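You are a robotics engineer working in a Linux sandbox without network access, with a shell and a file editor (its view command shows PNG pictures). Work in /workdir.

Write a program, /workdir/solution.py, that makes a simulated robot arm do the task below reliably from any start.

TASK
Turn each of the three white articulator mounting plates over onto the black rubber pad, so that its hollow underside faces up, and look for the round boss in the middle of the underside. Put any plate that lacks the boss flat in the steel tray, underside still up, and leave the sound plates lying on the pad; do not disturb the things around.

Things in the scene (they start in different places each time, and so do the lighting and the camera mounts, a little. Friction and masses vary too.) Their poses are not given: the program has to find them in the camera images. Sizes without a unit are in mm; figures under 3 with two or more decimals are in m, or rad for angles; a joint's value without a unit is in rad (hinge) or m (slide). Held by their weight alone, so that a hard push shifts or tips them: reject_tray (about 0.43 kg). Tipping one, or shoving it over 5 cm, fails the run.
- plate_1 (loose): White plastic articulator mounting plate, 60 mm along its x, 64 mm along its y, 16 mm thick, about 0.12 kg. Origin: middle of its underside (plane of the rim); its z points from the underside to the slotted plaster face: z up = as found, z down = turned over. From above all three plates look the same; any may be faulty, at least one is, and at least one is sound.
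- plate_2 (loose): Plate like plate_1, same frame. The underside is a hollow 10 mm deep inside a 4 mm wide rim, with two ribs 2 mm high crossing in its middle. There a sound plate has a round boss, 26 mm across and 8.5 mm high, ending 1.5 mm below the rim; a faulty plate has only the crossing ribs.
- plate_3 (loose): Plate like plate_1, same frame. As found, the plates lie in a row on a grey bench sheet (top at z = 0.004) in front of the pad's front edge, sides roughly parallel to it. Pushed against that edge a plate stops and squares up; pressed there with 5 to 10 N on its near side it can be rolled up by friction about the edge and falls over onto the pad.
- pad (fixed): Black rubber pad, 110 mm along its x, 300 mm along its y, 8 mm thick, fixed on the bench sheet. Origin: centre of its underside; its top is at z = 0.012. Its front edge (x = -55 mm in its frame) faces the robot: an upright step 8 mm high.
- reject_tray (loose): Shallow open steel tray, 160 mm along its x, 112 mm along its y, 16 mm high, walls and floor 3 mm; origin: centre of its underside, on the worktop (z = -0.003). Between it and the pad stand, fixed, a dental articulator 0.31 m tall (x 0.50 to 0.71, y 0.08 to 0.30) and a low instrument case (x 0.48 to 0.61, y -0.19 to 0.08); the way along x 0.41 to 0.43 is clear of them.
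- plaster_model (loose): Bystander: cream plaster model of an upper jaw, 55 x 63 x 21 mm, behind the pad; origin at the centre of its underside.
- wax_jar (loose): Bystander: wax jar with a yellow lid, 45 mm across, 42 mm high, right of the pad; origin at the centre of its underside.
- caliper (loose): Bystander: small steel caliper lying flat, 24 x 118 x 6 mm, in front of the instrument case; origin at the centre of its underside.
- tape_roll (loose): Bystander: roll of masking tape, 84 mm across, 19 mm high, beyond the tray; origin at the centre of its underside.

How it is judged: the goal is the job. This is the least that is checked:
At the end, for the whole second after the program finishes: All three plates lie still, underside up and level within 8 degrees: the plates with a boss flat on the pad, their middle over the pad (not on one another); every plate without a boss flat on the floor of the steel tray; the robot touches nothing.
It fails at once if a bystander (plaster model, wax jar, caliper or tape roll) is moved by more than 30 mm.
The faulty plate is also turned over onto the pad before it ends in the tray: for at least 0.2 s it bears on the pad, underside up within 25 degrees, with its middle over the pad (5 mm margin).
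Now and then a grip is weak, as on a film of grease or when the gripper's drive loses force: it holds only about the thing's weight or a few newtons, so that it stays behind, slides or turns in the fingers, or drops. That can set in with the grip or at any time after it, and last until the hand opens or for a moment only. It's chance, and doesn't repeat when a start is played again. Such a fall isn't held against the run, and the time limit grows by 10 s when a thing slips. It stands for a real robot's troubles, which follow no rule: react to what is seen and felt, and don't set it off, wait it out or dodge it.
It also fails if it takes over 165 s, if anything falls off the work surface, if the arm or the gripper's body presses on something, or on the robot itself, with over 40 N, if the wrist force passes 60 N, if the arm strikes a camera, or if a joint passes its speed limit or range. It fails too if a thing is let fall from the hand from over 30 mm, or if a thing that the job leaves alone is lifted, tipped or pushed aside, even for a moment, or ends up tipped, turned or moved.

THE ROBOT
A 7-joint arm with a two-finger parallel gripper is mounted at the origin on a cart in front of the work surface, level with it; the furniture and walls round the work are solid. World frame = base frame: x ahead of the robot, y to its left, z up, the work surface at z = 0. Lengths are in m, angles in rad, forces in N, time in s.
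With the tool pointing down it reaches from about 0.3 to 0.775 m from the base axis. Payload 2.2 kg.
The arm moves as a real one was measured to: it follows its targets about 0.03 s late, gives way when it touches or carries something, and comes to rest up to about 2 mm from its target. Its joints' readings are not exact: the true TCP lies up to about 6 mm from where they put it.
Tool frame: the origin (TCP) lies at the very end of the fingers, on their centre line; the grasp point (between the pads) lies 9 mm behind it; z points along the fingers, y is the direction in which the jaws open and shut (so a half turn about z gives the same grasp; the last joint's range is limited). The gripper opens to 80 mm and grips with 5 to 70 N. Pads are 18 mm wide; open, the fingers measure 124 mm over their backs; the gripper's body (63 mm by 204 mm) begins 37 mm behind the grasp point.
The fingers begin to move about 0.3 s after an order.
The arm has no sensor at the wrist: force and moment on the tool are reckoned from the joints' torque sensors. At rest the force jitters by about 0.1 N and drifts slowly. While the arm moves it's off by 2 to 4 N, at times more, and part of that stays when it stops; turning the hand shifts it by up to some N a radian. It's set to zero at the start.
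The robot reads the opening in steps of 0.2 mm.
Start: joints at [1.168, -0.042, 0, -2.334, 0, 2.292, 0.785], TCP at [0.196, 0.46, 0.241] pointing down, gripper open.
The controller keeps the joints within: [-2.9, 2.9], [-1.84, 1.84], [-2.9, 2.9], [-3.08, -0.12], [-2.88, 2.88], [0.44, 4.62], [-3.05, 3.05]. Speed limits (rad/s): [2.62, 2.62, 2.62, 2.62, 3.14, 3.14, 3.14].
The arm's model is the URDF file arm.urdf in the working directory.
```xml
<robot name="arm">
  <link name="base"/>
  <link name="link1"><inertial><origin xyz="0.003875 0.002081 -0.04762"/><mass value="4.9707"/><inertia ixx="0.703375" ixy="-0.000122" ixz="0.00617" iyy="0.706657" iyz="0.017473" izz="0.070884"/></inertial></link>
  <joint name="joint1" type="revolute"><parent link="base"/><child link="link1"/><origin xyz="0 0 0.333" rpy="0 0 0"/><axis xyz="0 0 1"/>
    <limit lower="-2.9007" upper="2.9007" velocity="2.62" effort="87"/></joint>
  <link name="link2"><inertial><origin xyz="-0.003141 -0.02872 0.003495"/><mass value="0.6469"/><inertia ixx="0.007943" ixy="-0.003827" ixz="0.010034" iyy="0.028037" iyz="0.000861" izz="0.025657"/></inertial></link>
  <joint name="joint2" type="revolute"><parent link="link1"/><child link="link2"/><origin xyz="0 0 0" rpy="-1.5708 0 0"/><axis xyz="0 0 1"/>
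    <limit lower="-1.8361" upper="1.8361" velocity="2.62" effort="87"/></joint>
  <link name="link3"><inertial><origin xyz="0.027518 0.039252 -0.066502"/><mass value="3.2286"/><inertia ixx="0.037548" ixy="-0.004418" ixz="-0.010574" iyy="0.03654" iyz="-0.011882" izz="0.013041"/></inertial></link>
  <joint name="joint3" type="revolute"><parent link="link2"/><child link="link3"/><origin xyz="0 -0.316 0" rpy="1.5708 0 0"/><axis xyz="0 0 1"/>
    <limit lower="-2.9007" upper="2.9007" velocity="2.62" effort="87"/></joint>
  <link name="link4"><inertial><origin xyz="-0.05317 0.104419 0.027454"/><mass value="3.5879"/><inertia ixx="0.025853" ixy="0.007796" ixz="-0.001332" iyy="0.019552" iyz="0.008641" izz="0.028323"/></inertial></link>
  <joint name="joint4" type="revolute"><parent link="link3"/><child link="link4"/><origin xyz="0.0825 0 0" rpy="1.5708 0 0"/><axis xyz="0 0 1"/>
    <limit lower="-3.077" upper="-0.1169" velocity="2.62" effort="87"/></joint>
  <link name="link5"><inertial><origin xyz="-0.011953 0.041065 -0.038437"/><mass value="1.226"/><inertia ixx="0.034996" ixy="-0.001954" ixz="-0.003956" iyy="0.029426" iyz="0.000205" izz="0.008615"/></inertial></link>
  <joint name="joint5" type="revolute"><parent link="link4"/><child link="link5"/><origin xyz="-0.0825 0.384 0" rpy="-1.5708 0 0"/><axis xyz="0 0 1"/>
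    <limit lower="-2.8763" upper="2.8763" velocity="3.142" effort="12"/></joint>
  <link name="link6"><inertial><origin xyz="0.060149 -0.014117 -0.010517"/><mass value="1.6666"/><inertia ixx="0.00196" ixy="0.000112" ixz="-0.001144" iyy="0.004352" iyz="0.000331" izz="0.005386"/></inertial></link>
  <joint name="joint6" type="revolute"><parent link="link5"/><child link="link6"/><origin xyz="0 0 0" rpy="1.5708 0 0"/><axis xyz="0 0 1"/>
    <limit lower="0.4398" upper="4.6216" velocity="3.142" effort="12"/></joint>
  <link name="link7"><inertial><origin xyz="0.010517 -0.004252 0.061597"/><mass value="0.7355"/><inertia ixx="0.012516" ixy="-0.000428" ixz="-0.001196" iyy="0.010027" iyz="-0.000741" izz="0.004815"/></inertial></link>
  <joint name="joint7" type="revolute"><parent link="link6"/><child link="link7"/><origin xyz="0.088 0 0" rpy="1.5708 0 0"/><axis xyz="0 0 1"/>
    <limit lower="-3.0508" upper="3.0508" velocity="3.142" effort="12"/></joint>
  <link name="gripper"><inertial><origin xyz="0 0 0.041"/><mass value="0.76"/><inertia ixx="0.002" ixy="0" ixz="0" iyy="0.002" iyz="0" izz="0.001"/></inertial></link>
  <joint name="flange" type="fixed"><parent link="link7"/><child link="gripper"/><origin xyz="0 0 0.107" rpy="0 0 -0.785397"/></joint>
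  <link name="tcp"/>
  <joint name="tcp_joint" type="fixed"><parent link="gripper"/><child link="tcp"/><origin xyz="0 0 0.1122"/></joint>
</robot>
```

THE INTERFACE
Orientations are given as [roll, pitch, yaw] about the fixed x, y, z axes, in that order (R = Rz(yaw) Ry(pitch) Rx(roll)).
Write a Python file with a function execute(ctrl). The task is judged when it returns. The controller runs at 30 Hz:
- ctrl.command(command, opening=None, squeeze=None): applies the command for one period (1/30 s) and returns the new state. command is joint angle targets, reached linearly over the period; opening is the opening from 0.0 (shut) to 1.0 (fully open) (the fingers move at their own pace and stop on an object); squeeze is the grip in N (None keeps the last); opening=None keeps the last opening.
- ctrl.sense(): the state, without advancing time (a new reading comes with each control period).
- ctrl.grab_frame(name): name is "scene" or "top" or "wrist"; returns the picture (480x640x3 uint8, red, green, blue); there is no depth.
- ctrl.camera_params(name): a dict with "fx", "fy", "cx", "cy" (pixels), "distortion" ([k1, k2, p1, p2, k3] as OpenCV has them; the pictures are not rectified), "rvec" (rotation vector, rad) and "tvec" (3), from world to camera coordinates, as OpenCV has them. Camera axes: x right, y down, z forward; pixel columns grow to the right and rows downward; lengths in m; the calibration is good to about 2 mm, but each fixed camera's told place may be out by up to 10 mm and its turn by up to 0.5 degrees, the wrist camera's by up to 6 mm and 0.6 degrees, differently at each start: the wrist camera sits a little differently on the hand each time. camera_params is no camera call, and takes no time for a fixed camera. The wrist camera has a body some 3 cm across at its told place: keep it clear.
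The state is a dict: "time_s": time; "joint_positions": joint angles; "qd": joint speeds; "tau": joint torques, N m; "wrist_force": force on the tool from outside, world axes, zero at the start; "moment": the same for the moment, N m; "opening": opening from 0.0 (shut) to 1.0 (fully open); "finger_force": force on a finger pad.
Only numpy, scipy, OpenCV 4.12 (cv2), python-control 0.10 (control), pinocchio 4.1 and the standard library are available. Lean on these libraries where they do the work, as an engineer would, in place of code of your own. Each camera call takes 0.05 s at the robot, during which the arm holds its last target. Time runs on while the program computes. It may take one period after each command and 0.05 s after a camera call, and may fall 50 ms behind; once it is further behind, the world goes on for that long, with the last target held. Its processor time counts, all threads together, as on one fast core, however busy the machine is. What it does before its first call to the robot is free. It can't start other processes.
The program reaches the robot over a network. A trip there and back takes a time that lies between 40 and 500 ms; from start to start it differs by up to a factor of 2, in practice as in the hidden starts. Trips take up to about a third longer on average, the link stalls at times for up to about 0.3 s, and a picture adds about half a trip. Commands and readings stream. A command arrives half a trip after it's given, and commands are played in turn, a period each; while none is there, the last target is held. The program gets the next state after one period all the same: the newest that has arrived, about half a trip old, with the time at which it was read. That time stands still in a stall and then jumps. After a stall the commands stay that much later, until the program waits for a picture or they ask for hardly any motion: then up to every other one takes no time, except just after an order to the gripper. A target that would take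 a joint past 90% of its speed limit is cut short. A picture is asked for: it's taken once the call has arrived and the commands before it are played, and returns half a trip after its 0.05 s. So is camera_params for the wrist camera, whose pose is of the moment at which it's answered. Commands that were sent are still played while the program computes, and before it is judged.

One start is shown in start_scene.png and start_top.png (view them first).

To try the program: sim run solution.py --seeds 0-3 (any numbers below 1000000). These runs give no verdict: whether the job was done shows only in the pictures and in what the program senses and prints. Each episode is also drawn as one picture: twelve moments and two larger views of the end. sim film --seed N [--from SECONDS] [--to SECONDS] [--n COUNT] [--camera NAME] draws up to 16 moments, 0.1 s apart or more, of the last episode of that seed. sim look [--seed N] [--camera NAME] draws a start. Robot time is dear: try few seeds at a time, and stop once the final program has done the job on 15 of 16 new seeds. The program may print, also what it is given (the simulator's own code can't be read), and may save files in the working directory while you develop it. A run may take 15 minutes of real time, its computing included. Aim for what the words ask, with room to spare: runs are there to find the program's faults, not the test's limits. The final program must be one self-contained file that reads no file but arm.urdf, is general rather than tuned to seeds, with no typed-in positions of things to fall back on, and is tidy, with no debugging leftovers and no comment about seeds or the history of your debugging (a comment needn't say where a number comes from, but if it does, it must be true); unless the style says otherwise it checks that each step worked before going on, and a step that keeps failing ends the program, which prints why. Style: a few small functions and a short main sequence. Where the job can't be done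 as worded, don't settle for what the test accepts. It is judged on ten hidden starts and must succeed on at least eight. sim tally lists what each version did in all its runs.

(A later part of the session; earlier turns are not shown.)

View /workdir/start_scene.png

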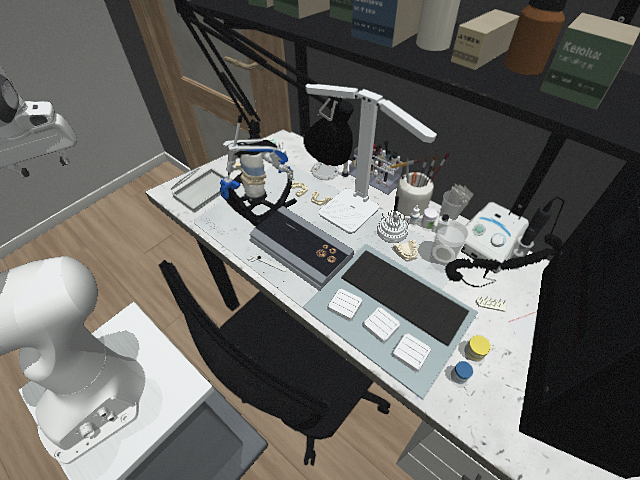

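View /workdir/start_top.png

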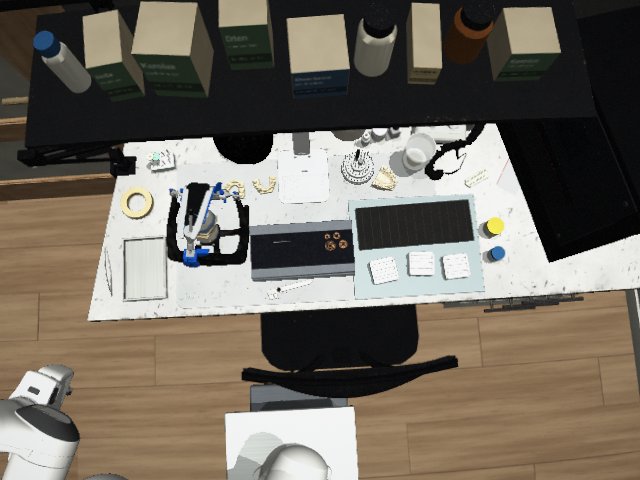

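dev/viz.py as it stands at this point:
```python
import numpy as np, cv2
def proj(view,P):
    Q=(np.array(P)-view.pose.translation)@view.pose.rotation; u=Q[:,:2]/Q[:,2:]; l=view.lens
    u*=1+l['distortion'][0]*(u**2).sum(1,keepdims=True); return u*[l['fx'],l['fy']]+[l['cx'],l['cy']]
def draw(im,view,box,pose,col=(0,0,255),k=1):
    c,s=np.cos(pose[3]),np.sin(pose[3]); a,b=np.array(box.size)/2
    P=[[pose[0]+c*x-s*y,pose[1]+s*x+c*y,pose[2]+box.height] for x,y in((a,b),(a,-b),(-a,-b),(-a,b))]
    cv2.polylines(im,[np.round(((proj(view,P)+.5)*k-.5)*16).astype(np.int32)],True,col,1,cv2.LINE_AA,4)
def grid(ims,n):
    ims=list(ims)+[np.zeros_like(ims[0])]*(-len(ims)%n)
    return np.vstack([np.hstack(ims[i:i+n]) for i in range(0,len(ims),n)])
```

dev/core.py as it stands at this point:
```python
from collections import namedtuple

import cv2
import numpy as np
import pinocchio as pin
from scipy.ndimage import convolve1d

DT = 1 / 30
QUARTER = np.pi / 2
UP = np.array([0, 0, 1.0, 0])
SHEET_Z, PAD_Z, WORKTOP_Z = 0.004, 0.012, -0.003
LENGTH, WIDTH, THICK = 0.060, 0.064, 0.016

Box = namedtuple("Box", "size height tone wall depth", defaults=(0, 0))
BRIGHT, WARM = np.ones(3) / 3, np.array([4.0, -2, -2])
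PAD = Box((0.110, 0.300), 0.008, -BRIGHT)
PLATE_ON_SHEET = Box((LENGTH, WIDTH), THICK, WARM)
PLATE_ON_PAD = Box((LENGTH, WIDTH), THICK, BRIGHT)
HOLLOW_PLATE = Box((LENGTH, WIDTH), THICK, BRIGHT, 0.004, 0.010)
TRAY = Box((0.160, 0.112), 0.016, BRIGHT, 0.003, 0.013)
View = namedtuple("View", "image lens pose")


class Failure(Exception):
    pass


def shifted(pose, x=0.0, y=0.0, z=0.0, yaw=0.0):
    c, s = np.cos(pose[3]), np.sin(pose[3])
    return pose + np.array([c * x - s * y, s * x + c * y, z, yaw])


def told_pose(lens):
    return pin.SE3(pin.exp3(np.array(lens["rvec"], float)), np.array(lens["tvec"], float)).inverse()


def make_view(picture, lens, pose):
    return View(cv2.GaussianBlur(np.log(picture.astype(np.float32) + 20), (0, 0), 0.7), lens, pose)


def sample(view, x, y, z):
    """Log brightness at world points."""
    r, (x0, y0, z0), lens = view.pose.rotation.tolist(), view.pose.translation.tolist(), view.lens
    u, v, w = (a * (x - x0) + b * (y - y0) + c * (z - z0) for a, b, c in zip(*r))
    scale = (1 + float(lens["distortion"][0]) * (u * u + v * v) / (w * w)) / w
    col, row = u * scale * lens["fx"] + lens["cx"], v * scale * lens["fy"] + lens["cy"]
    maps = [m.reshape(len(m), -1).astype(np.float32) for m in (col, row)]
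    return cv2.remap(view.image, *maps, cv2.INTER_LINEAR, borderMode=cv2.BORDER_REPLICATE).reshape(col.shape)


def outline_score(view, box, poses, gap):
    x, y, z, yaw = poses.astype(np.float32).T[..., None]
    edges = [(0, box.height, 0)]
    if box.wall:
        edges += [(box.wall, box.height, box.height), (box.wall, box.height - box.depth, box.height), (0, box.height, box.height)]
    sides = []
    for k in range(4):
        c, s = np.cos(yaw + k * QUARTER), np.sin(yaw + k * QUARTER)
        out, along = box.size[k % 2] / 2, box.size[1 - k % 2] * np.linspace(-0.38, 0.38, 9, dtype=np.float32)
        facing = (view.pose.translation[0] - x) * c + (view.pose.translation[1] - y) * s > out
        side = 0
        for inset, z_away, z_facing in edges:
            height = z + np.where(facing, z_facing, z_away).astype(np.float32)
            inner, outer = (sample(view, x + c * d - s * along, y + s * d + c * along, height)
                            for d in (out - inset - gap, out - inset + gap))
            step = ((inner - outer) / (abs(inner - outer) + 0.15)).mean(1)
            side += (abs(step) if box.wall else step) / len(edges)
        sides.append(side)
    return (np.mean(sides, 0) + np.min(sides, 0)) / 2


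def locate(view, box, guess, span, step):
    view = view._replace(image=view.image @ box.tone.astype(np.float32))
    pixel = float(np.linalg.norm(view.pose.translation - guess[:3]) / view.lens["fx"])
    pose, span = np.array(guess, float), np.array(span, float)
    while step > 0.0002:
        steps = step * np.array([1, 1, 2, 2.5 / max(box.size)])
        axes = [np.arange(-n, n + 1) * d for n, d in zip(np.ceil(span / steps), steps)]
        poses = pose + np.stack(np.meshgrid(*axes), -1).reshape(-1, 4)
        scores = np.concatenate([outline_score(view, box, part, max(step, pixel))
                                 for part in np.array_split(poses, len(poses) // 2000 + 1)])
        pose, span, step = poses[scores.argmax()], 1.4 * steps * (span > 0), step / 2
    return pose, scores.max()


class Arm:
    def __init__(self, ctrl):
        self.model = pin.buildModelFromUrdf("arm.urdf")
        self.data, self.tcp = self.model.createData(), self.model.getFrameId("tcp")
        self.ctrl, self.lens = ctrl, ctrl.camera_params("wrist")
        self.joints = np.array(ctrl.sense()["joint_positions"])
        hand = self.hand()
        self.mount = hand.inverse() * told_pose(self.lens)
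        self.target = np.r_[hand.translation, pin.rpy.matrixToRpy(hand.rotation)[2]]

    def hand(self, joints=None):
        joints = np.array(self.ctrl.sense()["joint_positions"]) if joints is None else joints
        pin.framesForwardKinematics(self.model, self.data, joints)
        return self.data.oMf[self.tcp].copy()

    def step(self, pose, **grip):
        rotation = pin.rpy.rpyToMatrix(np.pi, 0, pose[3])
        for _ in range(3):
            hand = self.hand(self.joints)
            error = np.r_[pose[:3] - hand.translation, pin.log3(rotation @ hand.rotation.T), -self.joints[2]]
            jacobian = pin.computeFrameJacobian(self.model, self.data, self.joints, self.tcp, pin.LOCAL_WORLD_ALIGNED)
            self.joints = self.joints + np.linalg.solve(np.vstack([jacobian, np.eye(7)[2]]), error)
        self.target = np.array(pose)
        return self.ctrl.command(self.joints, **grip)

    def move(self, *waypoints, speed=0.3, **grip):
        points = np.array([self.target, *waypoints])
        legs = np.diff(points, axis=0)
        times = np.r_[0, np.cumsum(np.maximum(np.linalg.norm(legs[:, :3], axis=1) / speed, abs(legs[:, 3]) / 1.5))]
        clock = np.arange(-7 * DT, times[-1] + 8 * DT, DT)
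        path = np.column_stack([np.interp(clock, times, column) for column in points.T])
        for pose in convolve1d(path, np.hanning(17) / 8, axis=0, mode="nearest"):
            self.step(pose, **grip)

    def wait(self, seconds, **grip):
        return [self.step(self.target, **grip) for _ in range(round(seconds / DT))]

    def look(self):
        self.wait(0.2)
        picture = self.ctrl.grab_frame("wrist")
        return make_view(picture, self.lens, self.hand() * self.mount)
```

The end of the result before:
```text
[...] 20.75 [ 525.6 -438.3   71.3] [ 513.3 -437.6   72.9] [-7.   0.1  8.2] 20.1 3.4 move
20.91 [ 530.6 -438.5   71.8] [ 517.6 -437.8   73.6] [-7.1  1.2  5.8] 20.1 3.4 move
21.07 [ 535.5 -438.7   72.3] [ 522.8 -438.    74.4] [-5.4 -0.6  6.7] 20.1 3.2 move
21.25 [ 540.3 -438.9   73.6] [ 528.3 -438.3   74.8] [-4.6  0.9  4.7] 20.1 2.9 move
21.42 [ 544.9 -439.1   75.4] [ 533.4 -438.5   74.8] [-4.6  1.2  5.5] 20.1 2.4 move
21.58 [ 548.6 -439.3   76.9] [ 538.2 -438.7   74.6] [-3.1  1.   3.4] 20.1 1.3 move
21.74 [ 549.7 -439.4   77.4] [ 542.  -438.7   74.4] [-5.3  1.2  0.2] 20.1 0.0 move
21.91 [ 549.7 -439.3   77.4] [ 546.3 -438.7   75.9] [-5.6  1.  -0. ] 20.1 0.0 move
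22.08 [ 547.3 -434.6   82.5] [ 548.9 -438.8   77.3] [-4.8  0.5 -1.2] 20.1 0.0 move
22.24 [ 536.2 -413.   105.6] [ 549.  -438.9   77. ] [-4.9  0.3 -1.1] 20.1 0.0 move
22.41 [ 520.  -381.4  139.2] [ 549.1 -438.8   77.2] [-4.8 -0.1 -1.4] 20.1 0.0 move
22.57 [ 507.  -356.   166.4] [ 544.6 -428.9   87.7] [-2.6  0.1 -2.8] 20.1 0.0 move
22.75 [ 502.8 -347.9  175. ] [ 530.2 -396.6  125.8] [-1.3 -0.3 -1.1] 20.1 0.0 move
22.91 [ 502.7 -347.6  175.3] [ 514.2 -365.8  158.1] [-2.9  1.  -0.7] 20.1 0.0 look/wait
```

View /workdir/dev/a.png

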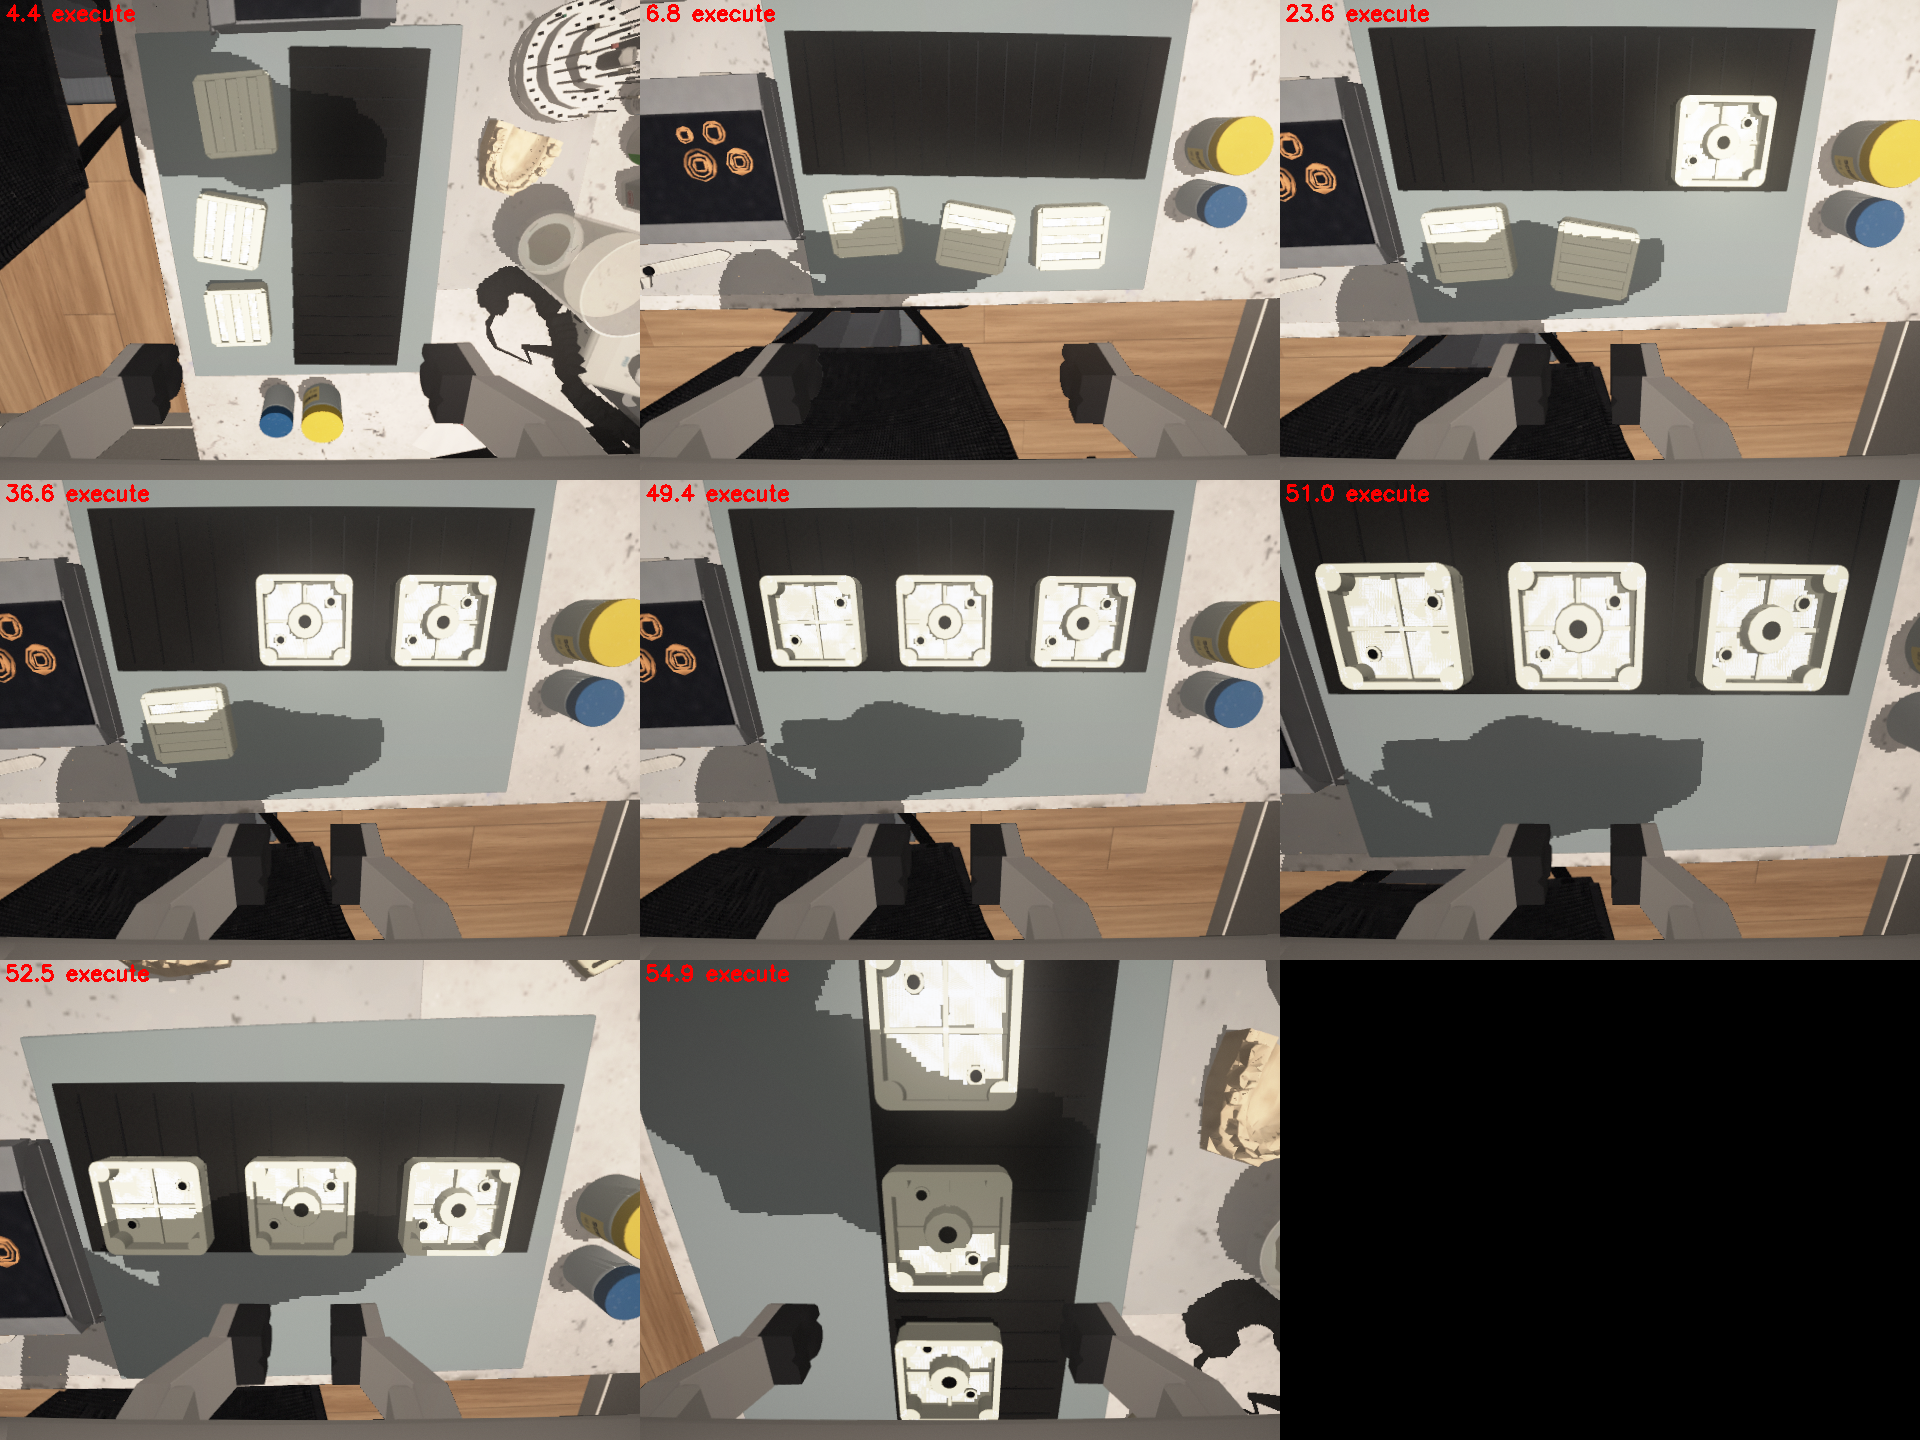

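```bash
cd /workdir; cat > dev/t3.py <<'E'
import sys; sys.path.insert(0,'dev')
from core import *; from viz import *; import pickle,glob,time
np.set_printoptions(precision=4,suppress=True,linewidth=200)
def ray(v,px):
    l=v.lens; K=np.array([[l['fx'],0,l['cx']],[0,l['fy'],l['cy']],[0,0,1]])
    d=v.pose.rotation@np.r_[cv2.undistortPoints(np.array([[px]],float),K,l['distortion']).ravel(),1]; return v.pose.translation,d/np.linalg.norm(d)
def tri(rs):
    A=[np.eye(3)-np.outer(d,d) for o,d in rs]; return np.linalg.solve(sum(A),sum(a@r[0] for a,r in zip(A,rs)))
log,views=pickle.load(open('dev/run_6617.pkl','rb'))
V=[make_view(p,l,pin.SE3(H)) for p,l,H,*_ in views]
for y in(-.247,-.347):
  R={1:[],-1:[],0:[]}
  for v in V[5:9]:
    p,s=locate(v,PLATE_ON_PAD,np.array([.565,y,.013,-.04]),[.02,.02,.006,.1],.003); print(p,s)
    for k in R:
        c=proj(v,[shifted(p,.013*k,-.017*k,.008 if k else .0145)[:3]])[0].round().astype(int); g=v.image[c[1]-11:c[1]+12,c[0]-11:c[0]+12,1]
        m=np.argwhere(g<g.min()+.25); o,d=ray(v,m.mean(0)[::-1]+c-11); Rz=pin.rpy.rpyToMatrix(0,0,p[3]); R[k].append((Rz.T@(o-p[:3]),Rz.T@d))
        print('   dia',2*np.sqrt(len(m)/np.pi)*np.linalg.norm(o-p[:3])/333,end='')
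    print()
  for k in R: print(k,tri(R[k]))
ref=cv2.imread('start_top.png')[...,::-1].astype(float)
D=[pickle.load(open(f,'rb')) for f in sorted(glob.glob('dev/start_*.pkl'))]
d=D[0]; cv2.imwrite('dev/a.png',np.hstack([d['scene'][0],d['top'][0]])[...,::-1])
E
python3 dev/t3.py
```

View /workdir/dev/a.png

```text
[ 0.5669 -0.2504  0.0152 -0.04  ] 0.78982836
   dia 0.004709449422714112   dia 0.003808096312750278   dia 0.007616192625500556
[ 0.5672 -0.25    0.0145 -0.04  ] 0.82472026
   dia 0.005476636137505018   dia 0.004509390832821678   dia 0.004888063182660901
[ 0.5672 -0.2496  0.0145 -0.0546] 0.69207644
   dia 0.004049500608962512   dia 0.004129696525081142   dia 0.0056693008525475165
[ 0.5654 -0.2564  0.0152 -0.04  ] 0.31906682
   dia 0.005303403156401493   dia 0.006240497580678642   dia 0.005935897216390746
1 [ 0.0129 -0.018   0.0069]
-1 [-0.0128  0.0176  0.0079]
0 [-0.0005 -0.0033  0.021 ]
[ 0.5631 -0.3414  0.0168 -0.04  ] 0.8442466
   dia 0.004510276377245722   dia 0.004087785110110007   dia 0.008692422134723857
[ 0.5635 -0.3414  0.0152 -0.04  ] 0.84733295
   dia 0.004971950304085665   dia 0.004567027976807077   dia 0.00932240682016062
[ 0.5639 -0.3414  0.016  -0.04  ] 0.70211506
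   dia 0.004105439436867031   dia 0.0039082619063806265   dia 0.007611688435139037
[ 0.5612 -0.3474  0.0153 -0.04  ] 0.83508754
   dia 0.003891462115051117   dia 0.004651186852050024   dia 0.008320295981789688
1 [ 0.0128 -0.018   0.0075]
-1 [-0.013   0.018   0.0072]
0 [-0.0001 -0.      0.0147]
```

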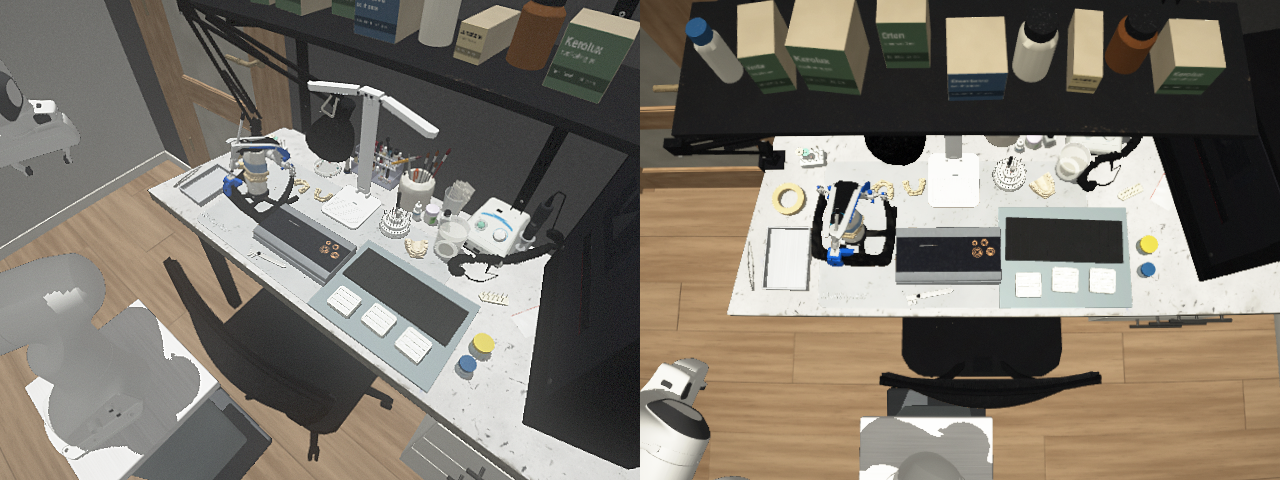

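```bash
cd /workdir; cat >> dev/t3.py <<'E'
S,T=[make_view(*d[n],told_pose(d[n][1])) for n in('scene','top')]
print('chair',tri([ray(S,(168,260)),ray(T,(241,376))]))
n=np.cross(ray(T,(200,135))[1],ray(T,(480,135))[1])
for px in((400,62),(640,150)):
    o,r=ray(S,px); print('shelf',o+r*((T.pose.translation-o)@n)/(r@n))
E
python3 dev/t3.py | tail -3
cat > solution.py <<'E'
"""Roll three mounting plates over onto the pad and put those without a boss in the tray.

A pose is an array [x, y, z, yaw]: for a thing, the middle of the face it lies on; for the hand,
which always points down, the TCP, with yaw the direction from the fingers to the wrist camera.
"""
from collections import namedtuple

import cv2
import numpy as np
import pinocchio as pin
from scipy.ndimage import convolve1d

DT = 1 / 30
QUARTER = np.pi / 2
UP = np.array([0, 0, 1.0, 0])
SHEET_Z, WORKTOP_Z = 0.004, -0.003
LENGTH, WIDTH, THICK = 0.060, 0.064, 0.016
TRAY_FLOOR = 0.003
FINGER_HALF_WIDTH, STROKE = 0.009, 0.080
GRIP_HEIGHT = 0.008            # of the fingertips above the bottom of a held plate
LANE_X, CARRY_Z = 0.43, 0.032  # plates travel low and over the bench, in case they slip out
TRIES = 4

# Where to search, as centre and half span: the bench right of the case and left of the articulator.
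RIGHT_BENCH = np.array([0.58, -0.40, SHEET_Z, 0]), (0.12, 0.12, 0, 0.3)
LEFT_BENCH = np.array([0.55, 0.39, WORKTOP_Z, 0]), (0.10, 0.06, 0, 0.3)

# tone weighs the log colour channels so that the thing stands out; wall and depth describe a hollow.
Box = namedtuple("Box", "size height tone wall depth holes", defaults=(0, 0, ()))
View = namedtuple("View", "image lens pose")
BRIGHT, WARM = np.ones(3) / 3, np.array([4.2, -1.8, -1.8])
PIN_HOLES = (0.013, -0.018, 0.0075, 0.0025), (-0.013, 0.018, 0.0075, 0.0025)  # x, y, z, radius
BOSS_BORE = (0, 0, 0.0145, 0.0045)
PAD = Box((0.110, 0.300), 0.008, -BRIGHT)
TRAY = Box((0.160, 0.112), 0.016, BRIGHT, 0.003, 0.013)
PLATE_ON_SHEET = Box((LENGTH, WIDTH), THICK, WARM)
PLATE_ON_PAD = Box((LENGTH, WIDTH), THICK, BRIGHT, holes=PIN_HOLES)
PLATE_ANYWHERE = Box((LENGTH, WIDTH), THICK, BRIGHT, 0.004, 0.010, PIN_HOLES)


class Failure(Exception):
    """A step could not be done."""


def shifted(pose, x=0.0, y=0.0, z=0.0, yaw=0.0):
    """The pose moved along its own axes."""
    c, s = np.cos(pose[3]), np.sin(pose[3])
    return pose + np.array([c * x - s * y, s * x + c * y, z, yaw])


def relative(pose, frame):
    """The pose as seen from frame."""
    return shifted(np.array([0, 0, 0, -frame[3]]), *(pose - frame)[:3], pose[3])


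def aligned(pose, yaw):
    """The pose turned by whole quarters to lie nearest to yaw."""
    return shifted(pose, yaw=QUARTER * round((yaw - pose[3]) / QUARTER))


# ---------------------------------------------------------------- seeing

def told_pose(lens):
    return pin.SE3(pin.exp3(np.array(lens["rvec"], float)), np.array(lens["tvec"], float)).inverse()


def make_view(picture, lens, pose):
    """Log intensities keep a contrast the same in light and in shadow."""
    return View(cv2.GaussianBlur(np.log(picture.astype(np.float32) + 20), (0, 0), 0.7), lens, pose)


def toned(view, tone):
    return view._replace(image=view.image @ tone.astype(np.float32))


def sample(view, poses, x, y, z):
    """Image values, one row per pose, at points given in that pose's frame."""
    px, py, pz, yaw = (poses - np.r_[view.pose.translation, 0]).T[..., None]
    c, s, lens = np.cos(yaw), np.sin(yaw), view.lens
    x, y, z = px + c * x - s * y, py + s * x + c * y, pz + z
    u, v, w = (axis[0] * x + axis[1] * y + axis[2] * z for axis in view.pose.rotation.T)
    scale = (1 + lens["distortion"][0] * (u * u + v * v) / (w * w)) / w
    columns, rows = u * scale * lens["fx"] + lens["cx"], v * scale * lens["fy"] + lens["cy"]
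    return cv2.remap(view.image, np.float32(columns), np.float32(rows), cv2.INTER_LINEAR,
                     borderMode=cv2.BORDER_REPLICATE)


def contrast(light, dark):
    return (light - dark) / (abs(light - dark) + 0.15)


def hole_score(view, poses, hole):
    """How much darker a hole's place is than nearly all of a ring round it, from -1 to 1."""
    x, y, z, radius = hole
    points = np.r_[0, 1.7 * radius * np.exp(2j * np.pi * np.arange(10) / 10)]
    values = sample(view, poses, x + points.real, y + points.imag, z)
    return contrast(np.sort(values[:, 1:])[:, 1], values[:, 0])


def box_score(view, poses, box, gap):
    """How well the picture shows the box's edges, sampled gap to either side, and its holes."""
    top = box.height
    edges = [(0, 0, top)]  # inset, height when that side faces the camera, height when it faces away
    if box.wall:
        edges += [(0, top, top), (box.wall, top, top - box.depth), (box.wall, top, top)]
    to_camera = view.pose.translation - poses[:, :3]
    sides = np.zeros((4, len(poses)))
    for k in range(4):
        turned = poses + [0, 0, 0, k * QUARTER]
        out, along = box.size[k % 2] / 2, box.size[1 - k % 2] * np.linspace(-0.38, 0.38, 9)
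        facing = to_camera[:, :1] * np.cos(turned[:, 3:]) + to_camera[:, 1:2] * np.sin(turned[:, 3:]) > out
        for inset, *heights in edges:
            inner, outer = (sample(view, turned, out - inset + d, along, np.where(facing, *heights))
                            for d in (-gap, gap))
            edge = contrast(inner, outer).mean(axis=1)
            sides[k] += (abs(edge) if box.wall else edge) / len(edges)
    score = (sides.mean(axis=0) + sides.min(axis=0)) / 2
    for hole in box.holes:
        score *= hole_score(view, poses, hole).clip(0, 0.4) / 0.4
    return score


def locate(view, box, guess, span, step, least, avoid=()):
    """Best pose within guess +- span, searched coarse to fine; None if it scores under least."""
    view, pose, span = toned(view, box.tone), guess, np.array(span)
    pixel = np.linalg.norm(view.pose.translation - guess[:3]) / view.lens["fx"]
    while step > 0.0002:
        steps = step * np.array([1, 1, 2, 2.5 / max(box.size)])
        axes = [np.arange(-n, n + 1) * d for n, d in zip(np.ceil(span / steps), steps)]
        poses = pose + np.stack(np.meshgrid(*axes), -1).reshape(-1, 4)
        candidates = []
        for part in np.array_split(poses, len(poses) // 2000 + 1):
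            for other in avoid:
                part = part[np.hypot(*(part - other).T[:2]) > 0.9 * LENGTH]
            for hole in box.holes:
                part = part[hole_score(view, part, hole) > 0.1] if len(part) else part
            if len(part):
                scores = box_score(view, part, box, max(step, pixel))
                candidates.append((scores.max(), part[scores.argmax()]))
        if not candidates:
            return None
        score, pose = max(candidates, key=lambda candidate: candidate[0])
        span, step = 1.4 * steps * (span > 0), step / 2
    return pose if score >= least else None


def found(pose, name):
    if pose is None:
        raise Failure(f"cannot see {name}")
    return pose


# ---------------------------------------------------------------- moving

class Arm:
    """Cartesian motion, touch and wrist pictures on top of the joint controller."""

    def __init__(self, ctrl):
        self.model = pin.buildModelFromUrdf("arm.urdf")
        self.data, self.tcp = self.model.createData(), self.model.getFrameId("tcp")
        self.ctrl, self.lens = ctrl, ctrl.camera_params("wrist")
        self.joints = np.array(ctrl.sense()["joint_positions"])
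        self.mount = self.hand().inverse() * told_pose(self.lens)
        self.target = self.pose()

    def hand(self, joints=None):
        joints = np.array(self.ctrl.sense()["joint_positions"]) if joints is None else joints
        pin.framesForwardKinematics(self.model, self.data, joints)
        return self.data.oMf[self.tcp].copy()

    def pose(self):
        """Measured pose of the hand, with yaw from -90 to 270 degrees."""
        hand = self.hand()
        return np.r_[hand.translation, (pin.rpy.matrixToRpy(hand.rotation)[2] + QUARTER) % (2 * np.pi) - QUARTER]

    def holds_plate(self):
        return LENGTH - 0.004 < self.ctrl.sense()["opening"] * STROKE < WIDTH + 0.004

    def step(self, pose, **grip):
        """Command a pose for one period; keeping joint 3 at zero settles the redundancy."""
        rotation = pin.rpy.rpyToMatrix(np.pi, 0, pose[3])
        for _ in range(3):
            hand = self.hand(self.joints)
            error = np.r_[pose[:3] - hand.translation, pin.log3(rotation @ hand.rotation.T), -self.joints[2]]
            jacobian = pin.computeFrameJacobian(self.model, self.data, self.joints, self.tcp, pin.LOCAL_WORLD_ALIGNED)
            self.joints = self.joints + np.linalg.solve(np.vstack([jacobian, np.eye(7)[2]]), error)
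        self.target = np.array(pose)
        return self.ctrl.command(self.joints, **grip)

    def move(self, *waypoints, speed=0.3, carrying=False, **grip):
        """Follow a smoothed polyline; when carrying, stop and return False if the plate is lost."""
        points = np.array([self.target, *waypoints])
        legs = np.diff(points, axis=0)
        times = np.r_[0, np.maximum(np.linalg.norm(legs[:, :3], axis=1) / speed, abs(legs[:, 3]) / 1.4).cumsum()]
        clock = np.arange(-7 * DT, times[-1] + 8 * DT, DT)
        path = np.column_stack([np.interp(clock, times, column) for column in points.T])
        for pose in convolve1d(path, np.hanning(17) / 8, axis=0, mode="nearest"):
            self.step(pose, **grip)
            if carrying and not self.holds_plate():
                return False
        return True

    def wait(self, seconds, **grip):
        for _ in range(round(seconds / DT)):
            state = self.step(self.target, **grip)
        return state

    def jaws(self, width, until):
        """Order an opening and wait, for two seconds at most, until the measured one satisfies until."""
        for _ in range(round(2 / DT)):
            if until(self.step(self.target, opening=width / STROKE, squeeze=35)["opening"] * STROKE):
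                break
        self.wait(0.3)

    def touch(self, direction, reach, name):
        """Creep along direction until something resists; returns where the hand was stopped."""
        start, rest = self.target, np.array(self.wait(0.6)["wrist_force"])
        for travel in np.arange(0, reach, 0.005 * DT):
            if (rest - self.step(start + travel * direction)["wrist_force"]) @ direction[:3] > 4.5:
                return np.r_[self.pose()[:3], start[3]]
        raise Failure(f"did not feel {name}")

    def look(self, *waypoints, **options):
        self.move(*waypoints, **options)
        self.wait(0.2)
        picture = self.ctrl.grab_frame("wrist")
        return make_view(picture, self.lens, self.hand() * self.mount)


def high_road(start, goal):
    """Waypoints for the empty hand, well in front of the articulator."""
    return [[0.36, start[1], goal[2], QUARTER], [0.36, -0.1, goal[2], QUARTER], goal]


def low_road(start, goal):
    """Waypoints from anywhere on the way to the tray; in the lane the hand is slim side on, camera behind."""
    road = [[LANE_X + 0.02, start[1], start[3]]] if start[1] < -0.21 else []
    road += [[LANE_X, max(start[1], -0.21), np.pi], [LANE_X, goal[1], np.pi]] if start[1] < goal[1] - 0.03 else []
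    road += [[min(LANE_X + 0.04, goal[0]), goal[1], goal[3]], goal[[0, 1, 3]]]
    return [[x, y, CARRY_Z, yaw] for x, y, yaw in road]


# ---------------------------------------------------------------- the job

def survey(arm):
    """Find tray, pad and plates. Two views of the pad a quarter turn apart, and a touch, correct the wrist camera."""
    lens = arm.ctrl.camera_params("top")
    top = make_view(arm.ctrl.grab_frame("top"), lens, told_pose(lens))
    pad = found(locate(top, PAD, *RIGHT_BENCH, 0.008, 0.5), "the pad")
    tray = found(locate(top, TRAY, *LEFT_BENCH, 0.004, 0.2), "the tray")
    tray_view = arm.look([LANE_X, tray[1] + 0.04, 0.2, QUARTER], shifted(tray, -0.02, 0.02, 0.14, QUARTER))
    side_view = arm.look(*high_road(arm.target, shifted(pad, -0.03, 0, 0.21, QUARTER)), speed=0.4)
    view = arm.look(shifted(pad, -0.08, 0, 0.21), opening=0.25)

    near = (0.03, 0.03, 0.012, 0.04)
    side, pad = (found(locate(v, PAD, pad, near, 0.004, 0.5), "the pad") for v in (side_view, view))
    error = complex(*(side - pad)[:2]) / (1j - 1)
    middle = np.array([pad[0] - error.real, pad[1] - error.imag, SHEET_Z, pad[3]])
    arm.move(shifted(middle, -0.03, 0, 0.04), shifted(middle, -0.03, 0, PAD.height + 0.009))
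    middle[2] = arm.touch(-UP, 0.025, "the pad")[2] - PAD.height
    arm.move(arm.target + 0.035 * UP)
    correction = pin.SE3(np.eye(3), view.pose.rotation.T @ (middle - pad)[:3])
    arm.mount = arm.mount * correction
    view, tray_view = (v._replace(pose=v.pose * correction) for v in (view, tray_view))

    tray[2] += middle[2] - SHEET_Z
    tray = found(locate(tray_view, TRAY, tray, (0.03, 0.03, 0, 0.06), 0.002, 0.15), "the tray")
    plates = []
    for _ in range(3):
        plate = locate(view, PLATE_ON_SHEET, shifted(middle, -0.115), (0.04, 0.14, 0, 0.45), 0.003, 0.25, plates)
        plates.append(found(plate, "three plates in front of the pad"))
    return tray, middle, plates


def roll(arm, pad, plate):
    """Push the plate against the pad's edge with both fingertips and roll it over that edge."""
    height, press = 0.006, 0.004  # the arm gives way: aiming 4 mm into the plate presses with about 8 N
    x, y, _, yaw = relative(plate, pad)
    behind = x - (LENGTH + WIDTH * abs(np.sin(yaw))) / 2 - FINGER_HALF_WIDTH - 0.008
    arm.move(shifted(pad, behind, y, 0.04), shifted(pad, behind, y, height), speed=0.2, opening=0.25)
    arm.move(shifted(pad, -PAD.size[0] / 2 - LENGTH - FINGER_HALF_WIDTH - 0.005, y, height), speed=0.05)
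    contact = arm.touch(shifted(pad, 1) - pad, 0.025, "the plate stop at the pad's edge")
    edge = shifted(contact, LENGTH, 0, PAD.height - height)
    arc = complex(press - LENGTH, height - PAD.height) * np.exp(-1j * np.linspace(0, QUARTER, 20))
    topple = arc[-1] + np.array([0.012 + 0.002j, 0.024 + 0.003j, 0.036 + 0.008j])
    path = [shifted(edge, point.real, 0, point.imag) for point in np.r_[arc, topple]]
    arm.move(*path, speed=0.03)


def turn_over(arm, pad, plate):
    """Roll the plate until it is seen underside up on the pad; returns its pose and whether it has a boss."""
    for _ in range(TRIES):
        roll(arm, pad, plate)
        lane = shifted(pad, 0, relative(plate, pad)[1])
        view = arm.look(shifted(lane, -0.06, 0, 0.11))
        turned = locate(view, PLATE_ON_PAD, shifted(lane, -0.01, 0, PAD.height), (0.04, 0.03, 0, QUARTER), 0.002, 0.3)
        if turned is not None:
            return turned, hole_score(toned(view, BRIGHT), turned[None], BOSS_BORE)[0] > 0.4
        print("The plate did not turn over.")
        plate = found(locate(view, PLATE_ON_SHEET, shifted(lane, -0.1), (0.04, 0.03, 0.006, 0.6), 0.003, 0.25),
                      "the plate after rolling it")
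    raise Failure("a plate will not turn over")


def carry(arm, plate, goal):
    """Pick the plate up and bring it over goal; returns False as soon as it is not in the hand."""
    grasp = plate + GRIP_HEIGHT * UP
    arm.move(grasp + 0.035 * UP, opening=1.0)
    arm.jaws(STROKE, lambda width: width > STROKE - 0.003)
    arm.move(grasp, speed=0.08)
    arm.jaws(0.04, lambda width: width < WIDTH + 0.002)
    lifted = np.r_[grasp[:2], max(CARRY_Z, grasp[2] + 0.005), grasp[3]]
    return (arm.move(lifted, speed=0.05, carrying=True)
            and arm.move(*low_road(lifted, goal), speed=0.2, carrying=True))


def put_down(arm, tray, goal):
    """Set the plate on the tray's floor or, where a finger has no room by the wall, let go just above it."""
    if abs(relative(goal, tray)[0]) < 0.02:
        arm.move(goal + (GRIP_HEIGHT + 0.005) * UP, speed=0.06)
        arm.move(arm.touch(-UP, 0.02, "the tray's floor"))
    else:
        arm.move(goal + (TRAY.depth + 0.003) * UP, speed=0.06)
    held = arm.ctrl.sense()["opening"] * STROKE
    arm.jaws(held + 0.005, lambda width: width > held + 0.003)
    arm.move(arm.target + 0.025 * UP, speed=0.08)


def reject(arm, tray, plate, slot, leave_room):
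    """Bring the plate to slot along the tray, picking it up again if it slips out; returns where along it it lies."""
    goal = shifted(tray, slot, 0.006, TRAY_FLOOR, QUARTER)
    for _ in range(TRIES):
        if carry(arm, plate, goal):
            put_down(arm, tray, goal)
        else:
            print("The plate slipped out of the hand.")
        x, y, _, yaw = arm.pose()
        view = arm.look(arm.target + 0.02 * UP, [x, y, 0.09, yaw])
        plate = locate(view, PLATE_ANYWHERE, np.array([x, y, tray[2] + 0.008, 0]), (0.045, 0.045, 0.008, QUARTER),
                       0.002, 0.08)
        plate = aligned(found(plate, "the faulty plate underside up"), yaw)
        along, across, _, turn = relative(plate, tray)
        c, s = abs(np.cos(turn)), abs(np.sin(turn))
        reach = np.abs([along, across]) + LENGTH / 2 * max(c, s) + 0.8 * LENGTH / 2 * min(c, s)
        if all(reach < np.array(TRAY.size) / 2 - TRAY.wall) and (abs(along) > 0.03 or not leave_room):
            return along
    raise Failure("a faulty plate will not lie flat in the tray")


def execute(ctrl):
    arm = Arm(ctrl)
    try:
        tray, pad, plates = survey(arm)
        turned = [turn_over(arm, pad, plate) for plate in plates]
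        faulty = [aligned(plate, QUARTER) for plate, has_boss in turned if not has_boss]
        if len(faulty) not in (1, 2):
            raise Failure(f"{len(faulty)} plates seem to lack the boss, but it should be one or two")
        two = len(faulty) == 2
        first = reject(arm, tray, faulty[0], 0.039 if two else 0.0, leave_room=two)
        if two:
            arm.move(*high_road(arm.target, faulty[1] + 0.12 * UP), speed=0.4)
            reject(arm, tray, faulty[1], -np.copysign(0.040, first), leave_room=False)
        print(f"Done: {len(faulty)} faulty in the tray, {3 - len(faulty)} sound on the pad.")
    except Failure as reason:
        print(f"Stopped: {reason}.")
        arm.move(arm.target + 0.03 * UP)
E
cat > dev/mk.sh <<'E'
cd /workdir
sed -e 's/^    return pose if score >= least else None/    print("  locate",box.size,box.wall,pose,"%.2f"%score)\n&/' \
 -e 's/^                return np.r_\[self.pose()\[:3\], start\[3\]\]/                print("  touch",name,self.pose(),"after %.1f"%(1e3*(self.pose()-start)@direction))\n&/' \
 -e 's/^            return turned, /            print("  boss",hole_score(toned(view, BRIGHT), turned[None], BOSS_BORE),[hole_score(toned(view, BRIGHT), turned[None], h)[0].round(2).item() for h in PIN_HOLES])\n&/' \
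 -e 's/^        along, across, _, turn = /        print("  in tray",relative(plate,tray))\n&/' solution.py | cat - dev/rec.py > dev/dbg.py
E
sh dev/mk.sh; sim run dev/dbg.py --seeds 2-3
```

```text
chair [0.2531 0.0984 0.115 ]
shelf [ 0.6698 -0.2062  0.4987]
shelf [ 0.6724 -0.5825  0.4881]
seed 2: ran (70.76 s, 0.95 s of it while the program computed)
  peaks (forces smoothed over 0.04 s; joint_speed as a share of its limit): {'wrist_N': 9.41, 'joint_speed': 0.54}
  printed:
    0.8   locate (0.11, 0.3) 0 [ 0.59   -0.3405  0.004  -0.0292] 0.86
    0.9   locate (0.16, 0.112) 0.003 [ 0.5032  0.3572 -0.003   0.    ] 0.57
    9.5   locate (0.11, 0.3) 0 [ 0.581  -0.3503  0.0045 -0.05  ] 0.82
    9.6   locate (0.11, 0.3) 0 [ 0.5752 -0.3488  0.004  -0.05  ] 0.85
    13.7   touch the pad [ 0.5478 -0.3445  0.0132 -0.048 ] after 7.8
    14.3   locate (0.16, 0.112) 0.003 [ 0.5027  0.3465 -0.0018 -0.0117] 0.47
    14.3   locate (0.06, 0.064) 0 [ 0.4539 -0.4391  0.0052 -0.0354] 0.67
    14.3   locate (0.06, 0.064) 0 [ 0.4801 -0.2404  0.0052  0.1404] 0.47
    14.4   locate (0.06, 0.064) 0 [ 0.4666 -0.3345  0.0052 -0.0207] 0.51
    20.4   touch the plate stop at the pad's edge [ 0.4524 -0.4387  0.0114 -0.048 ] after 7.2
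    26.6   locate (0.06, 0.064) 0 [ 0.557  -0.4444  0.0132 -0.05  ] 0.82
    26.6   boss [0.9265] [0.9300000071525574, 0.9200000166893005]
    32.4   touch the plate stop at the pad's edge [ 0.4605 -0.2395  0.0116 -0.0479] after 5.4
    38.6   locate (0.06, 0.064) 0 [ 0.5654 -0.2488  0.0132 -0.05  ] 0.82
    38.6   boss [-0.3311] [0.9200000166893005, 0.9200000166893005]
    44.2   touch the plate stop at the pad's edge [ 0.4567 -0.3339  0.0115 -0.0478] after 6.3
    50.4   locate (0.06, 0.064) 0 [ 0.5615 -0.3404  0.0132 -0.05  ] 0.82
    50.4   boss [0.9273] [0.9300000071525574, 0.9200000166893005]
    64.8   touch the tray's floor [0.5015 0.3518 0.0089 1.5592] after 5.4
    69.3   locate (0.06, 0.064) 0.004 [ 0.5008  0.3506  0.0022 -0.0098] 0.53
    69.3   in tray [-0.002   0.0041  0.004   1.5727]
    69.3 Done: 1 faulty in the tray, 2 sound on the pad.
    69.3 end, log 6617
seed 3: ran (70.73 s, 0.84 s of it while the program computed)
  peaks (forces smoothed over 0.04 s; joint_speed as a share of its limit): {'wrist_N': 9.97, 'joint_speed': 0.55}
  printed:
    0.8   locate (0.11, 0.3) 0 [ 0.5912 -0.3498  0.004   0.0271] 0.86
    0.9   locate (0.16, 0.112) 0.003 [ 0.4925  0.3405 -0.003   0.0469] 0.42
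    9.4   locate (0.11, 0.3) 0 [ 0.5867 -0.3465  0.0075  0.0125] 0.83
    9.5   locate (0.11, 0.3) 0 [ 0.5877 -0.346   0.007   0.0125] 0.84
    13.6   touch the pad [ 0.5565 -0.3462  0.0133  0.0146] after 7.7
    14.3   locate (0.16, 0.112) 0.003 [ 0.502   0.347  -0.0017  0.0352] 0.40
    14.3   locate (0.06, 0.064) 0 [ 0.4703 -0.2526  0.0053  0.0857] 0.67
    14.3   locate (0.06, 0.064) 0 [ 0.4823 -0.3501  0.0053 -0.09  ] 0.67
    14.4   locate (0.06, 0.064) 0 [ 0.483  -0.4438  0.0053 -0.1486] 0.62
    20.0   touch the plate stop at the pad's edge [ 0.4626 -0.2525  0.0116  0.014 ] after 5.3
    26.3   locate (0.06, 0.064) 0 [ 0.5686 -0.254   0.0133  0.0125] 0.83
    26.3   boss [0.9101] [0.9100000262260437, 0.9100000262260437]
    31.7   touch the plate stop at the pad's edge [ 0.4643 -0.3499  0.0114  0.0141] after 5.8
    37.9   locate (0.06, 0.064) 0 [ 0.5703 -0.3461  0.0133  0.0125] 0.83
    37.9   boss [-0.0751] [0.9100000262260437, 0.9100000262260437]
    43.6   touch the plate stop at the pad's edge [ 0.4659 -0.4434  0.0113  0.0141] after 6.2
    49.9   locate (0.06, 0.064) 0 [ 0.5717 -0.4376  0.0133  0.0125] 0.81
    49.9   boss [0.9106] [0.9100000262260437, 0.9100000262260437]
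    64.8   touch the tray's floor [0.5006 0.3524 0.0059 1.606 ] after 8.3
    69.2   locate (0.06, 0.064) 0.004 [0.5013 0.3547 0.0048 0.0391] 0.23
    69.2   in tray [-0.0004  0.0077  0.0065  1.5747]
    69.2 Done: 1 faulty in the tray, 2 sound on the pad.
    69.2 end, log 6617
seed 2 drawn, picture: /workdir/pics/film_10_2.png
seed 3 drawn, picture: /workdir/pics/film_10_3.png
2 run
```

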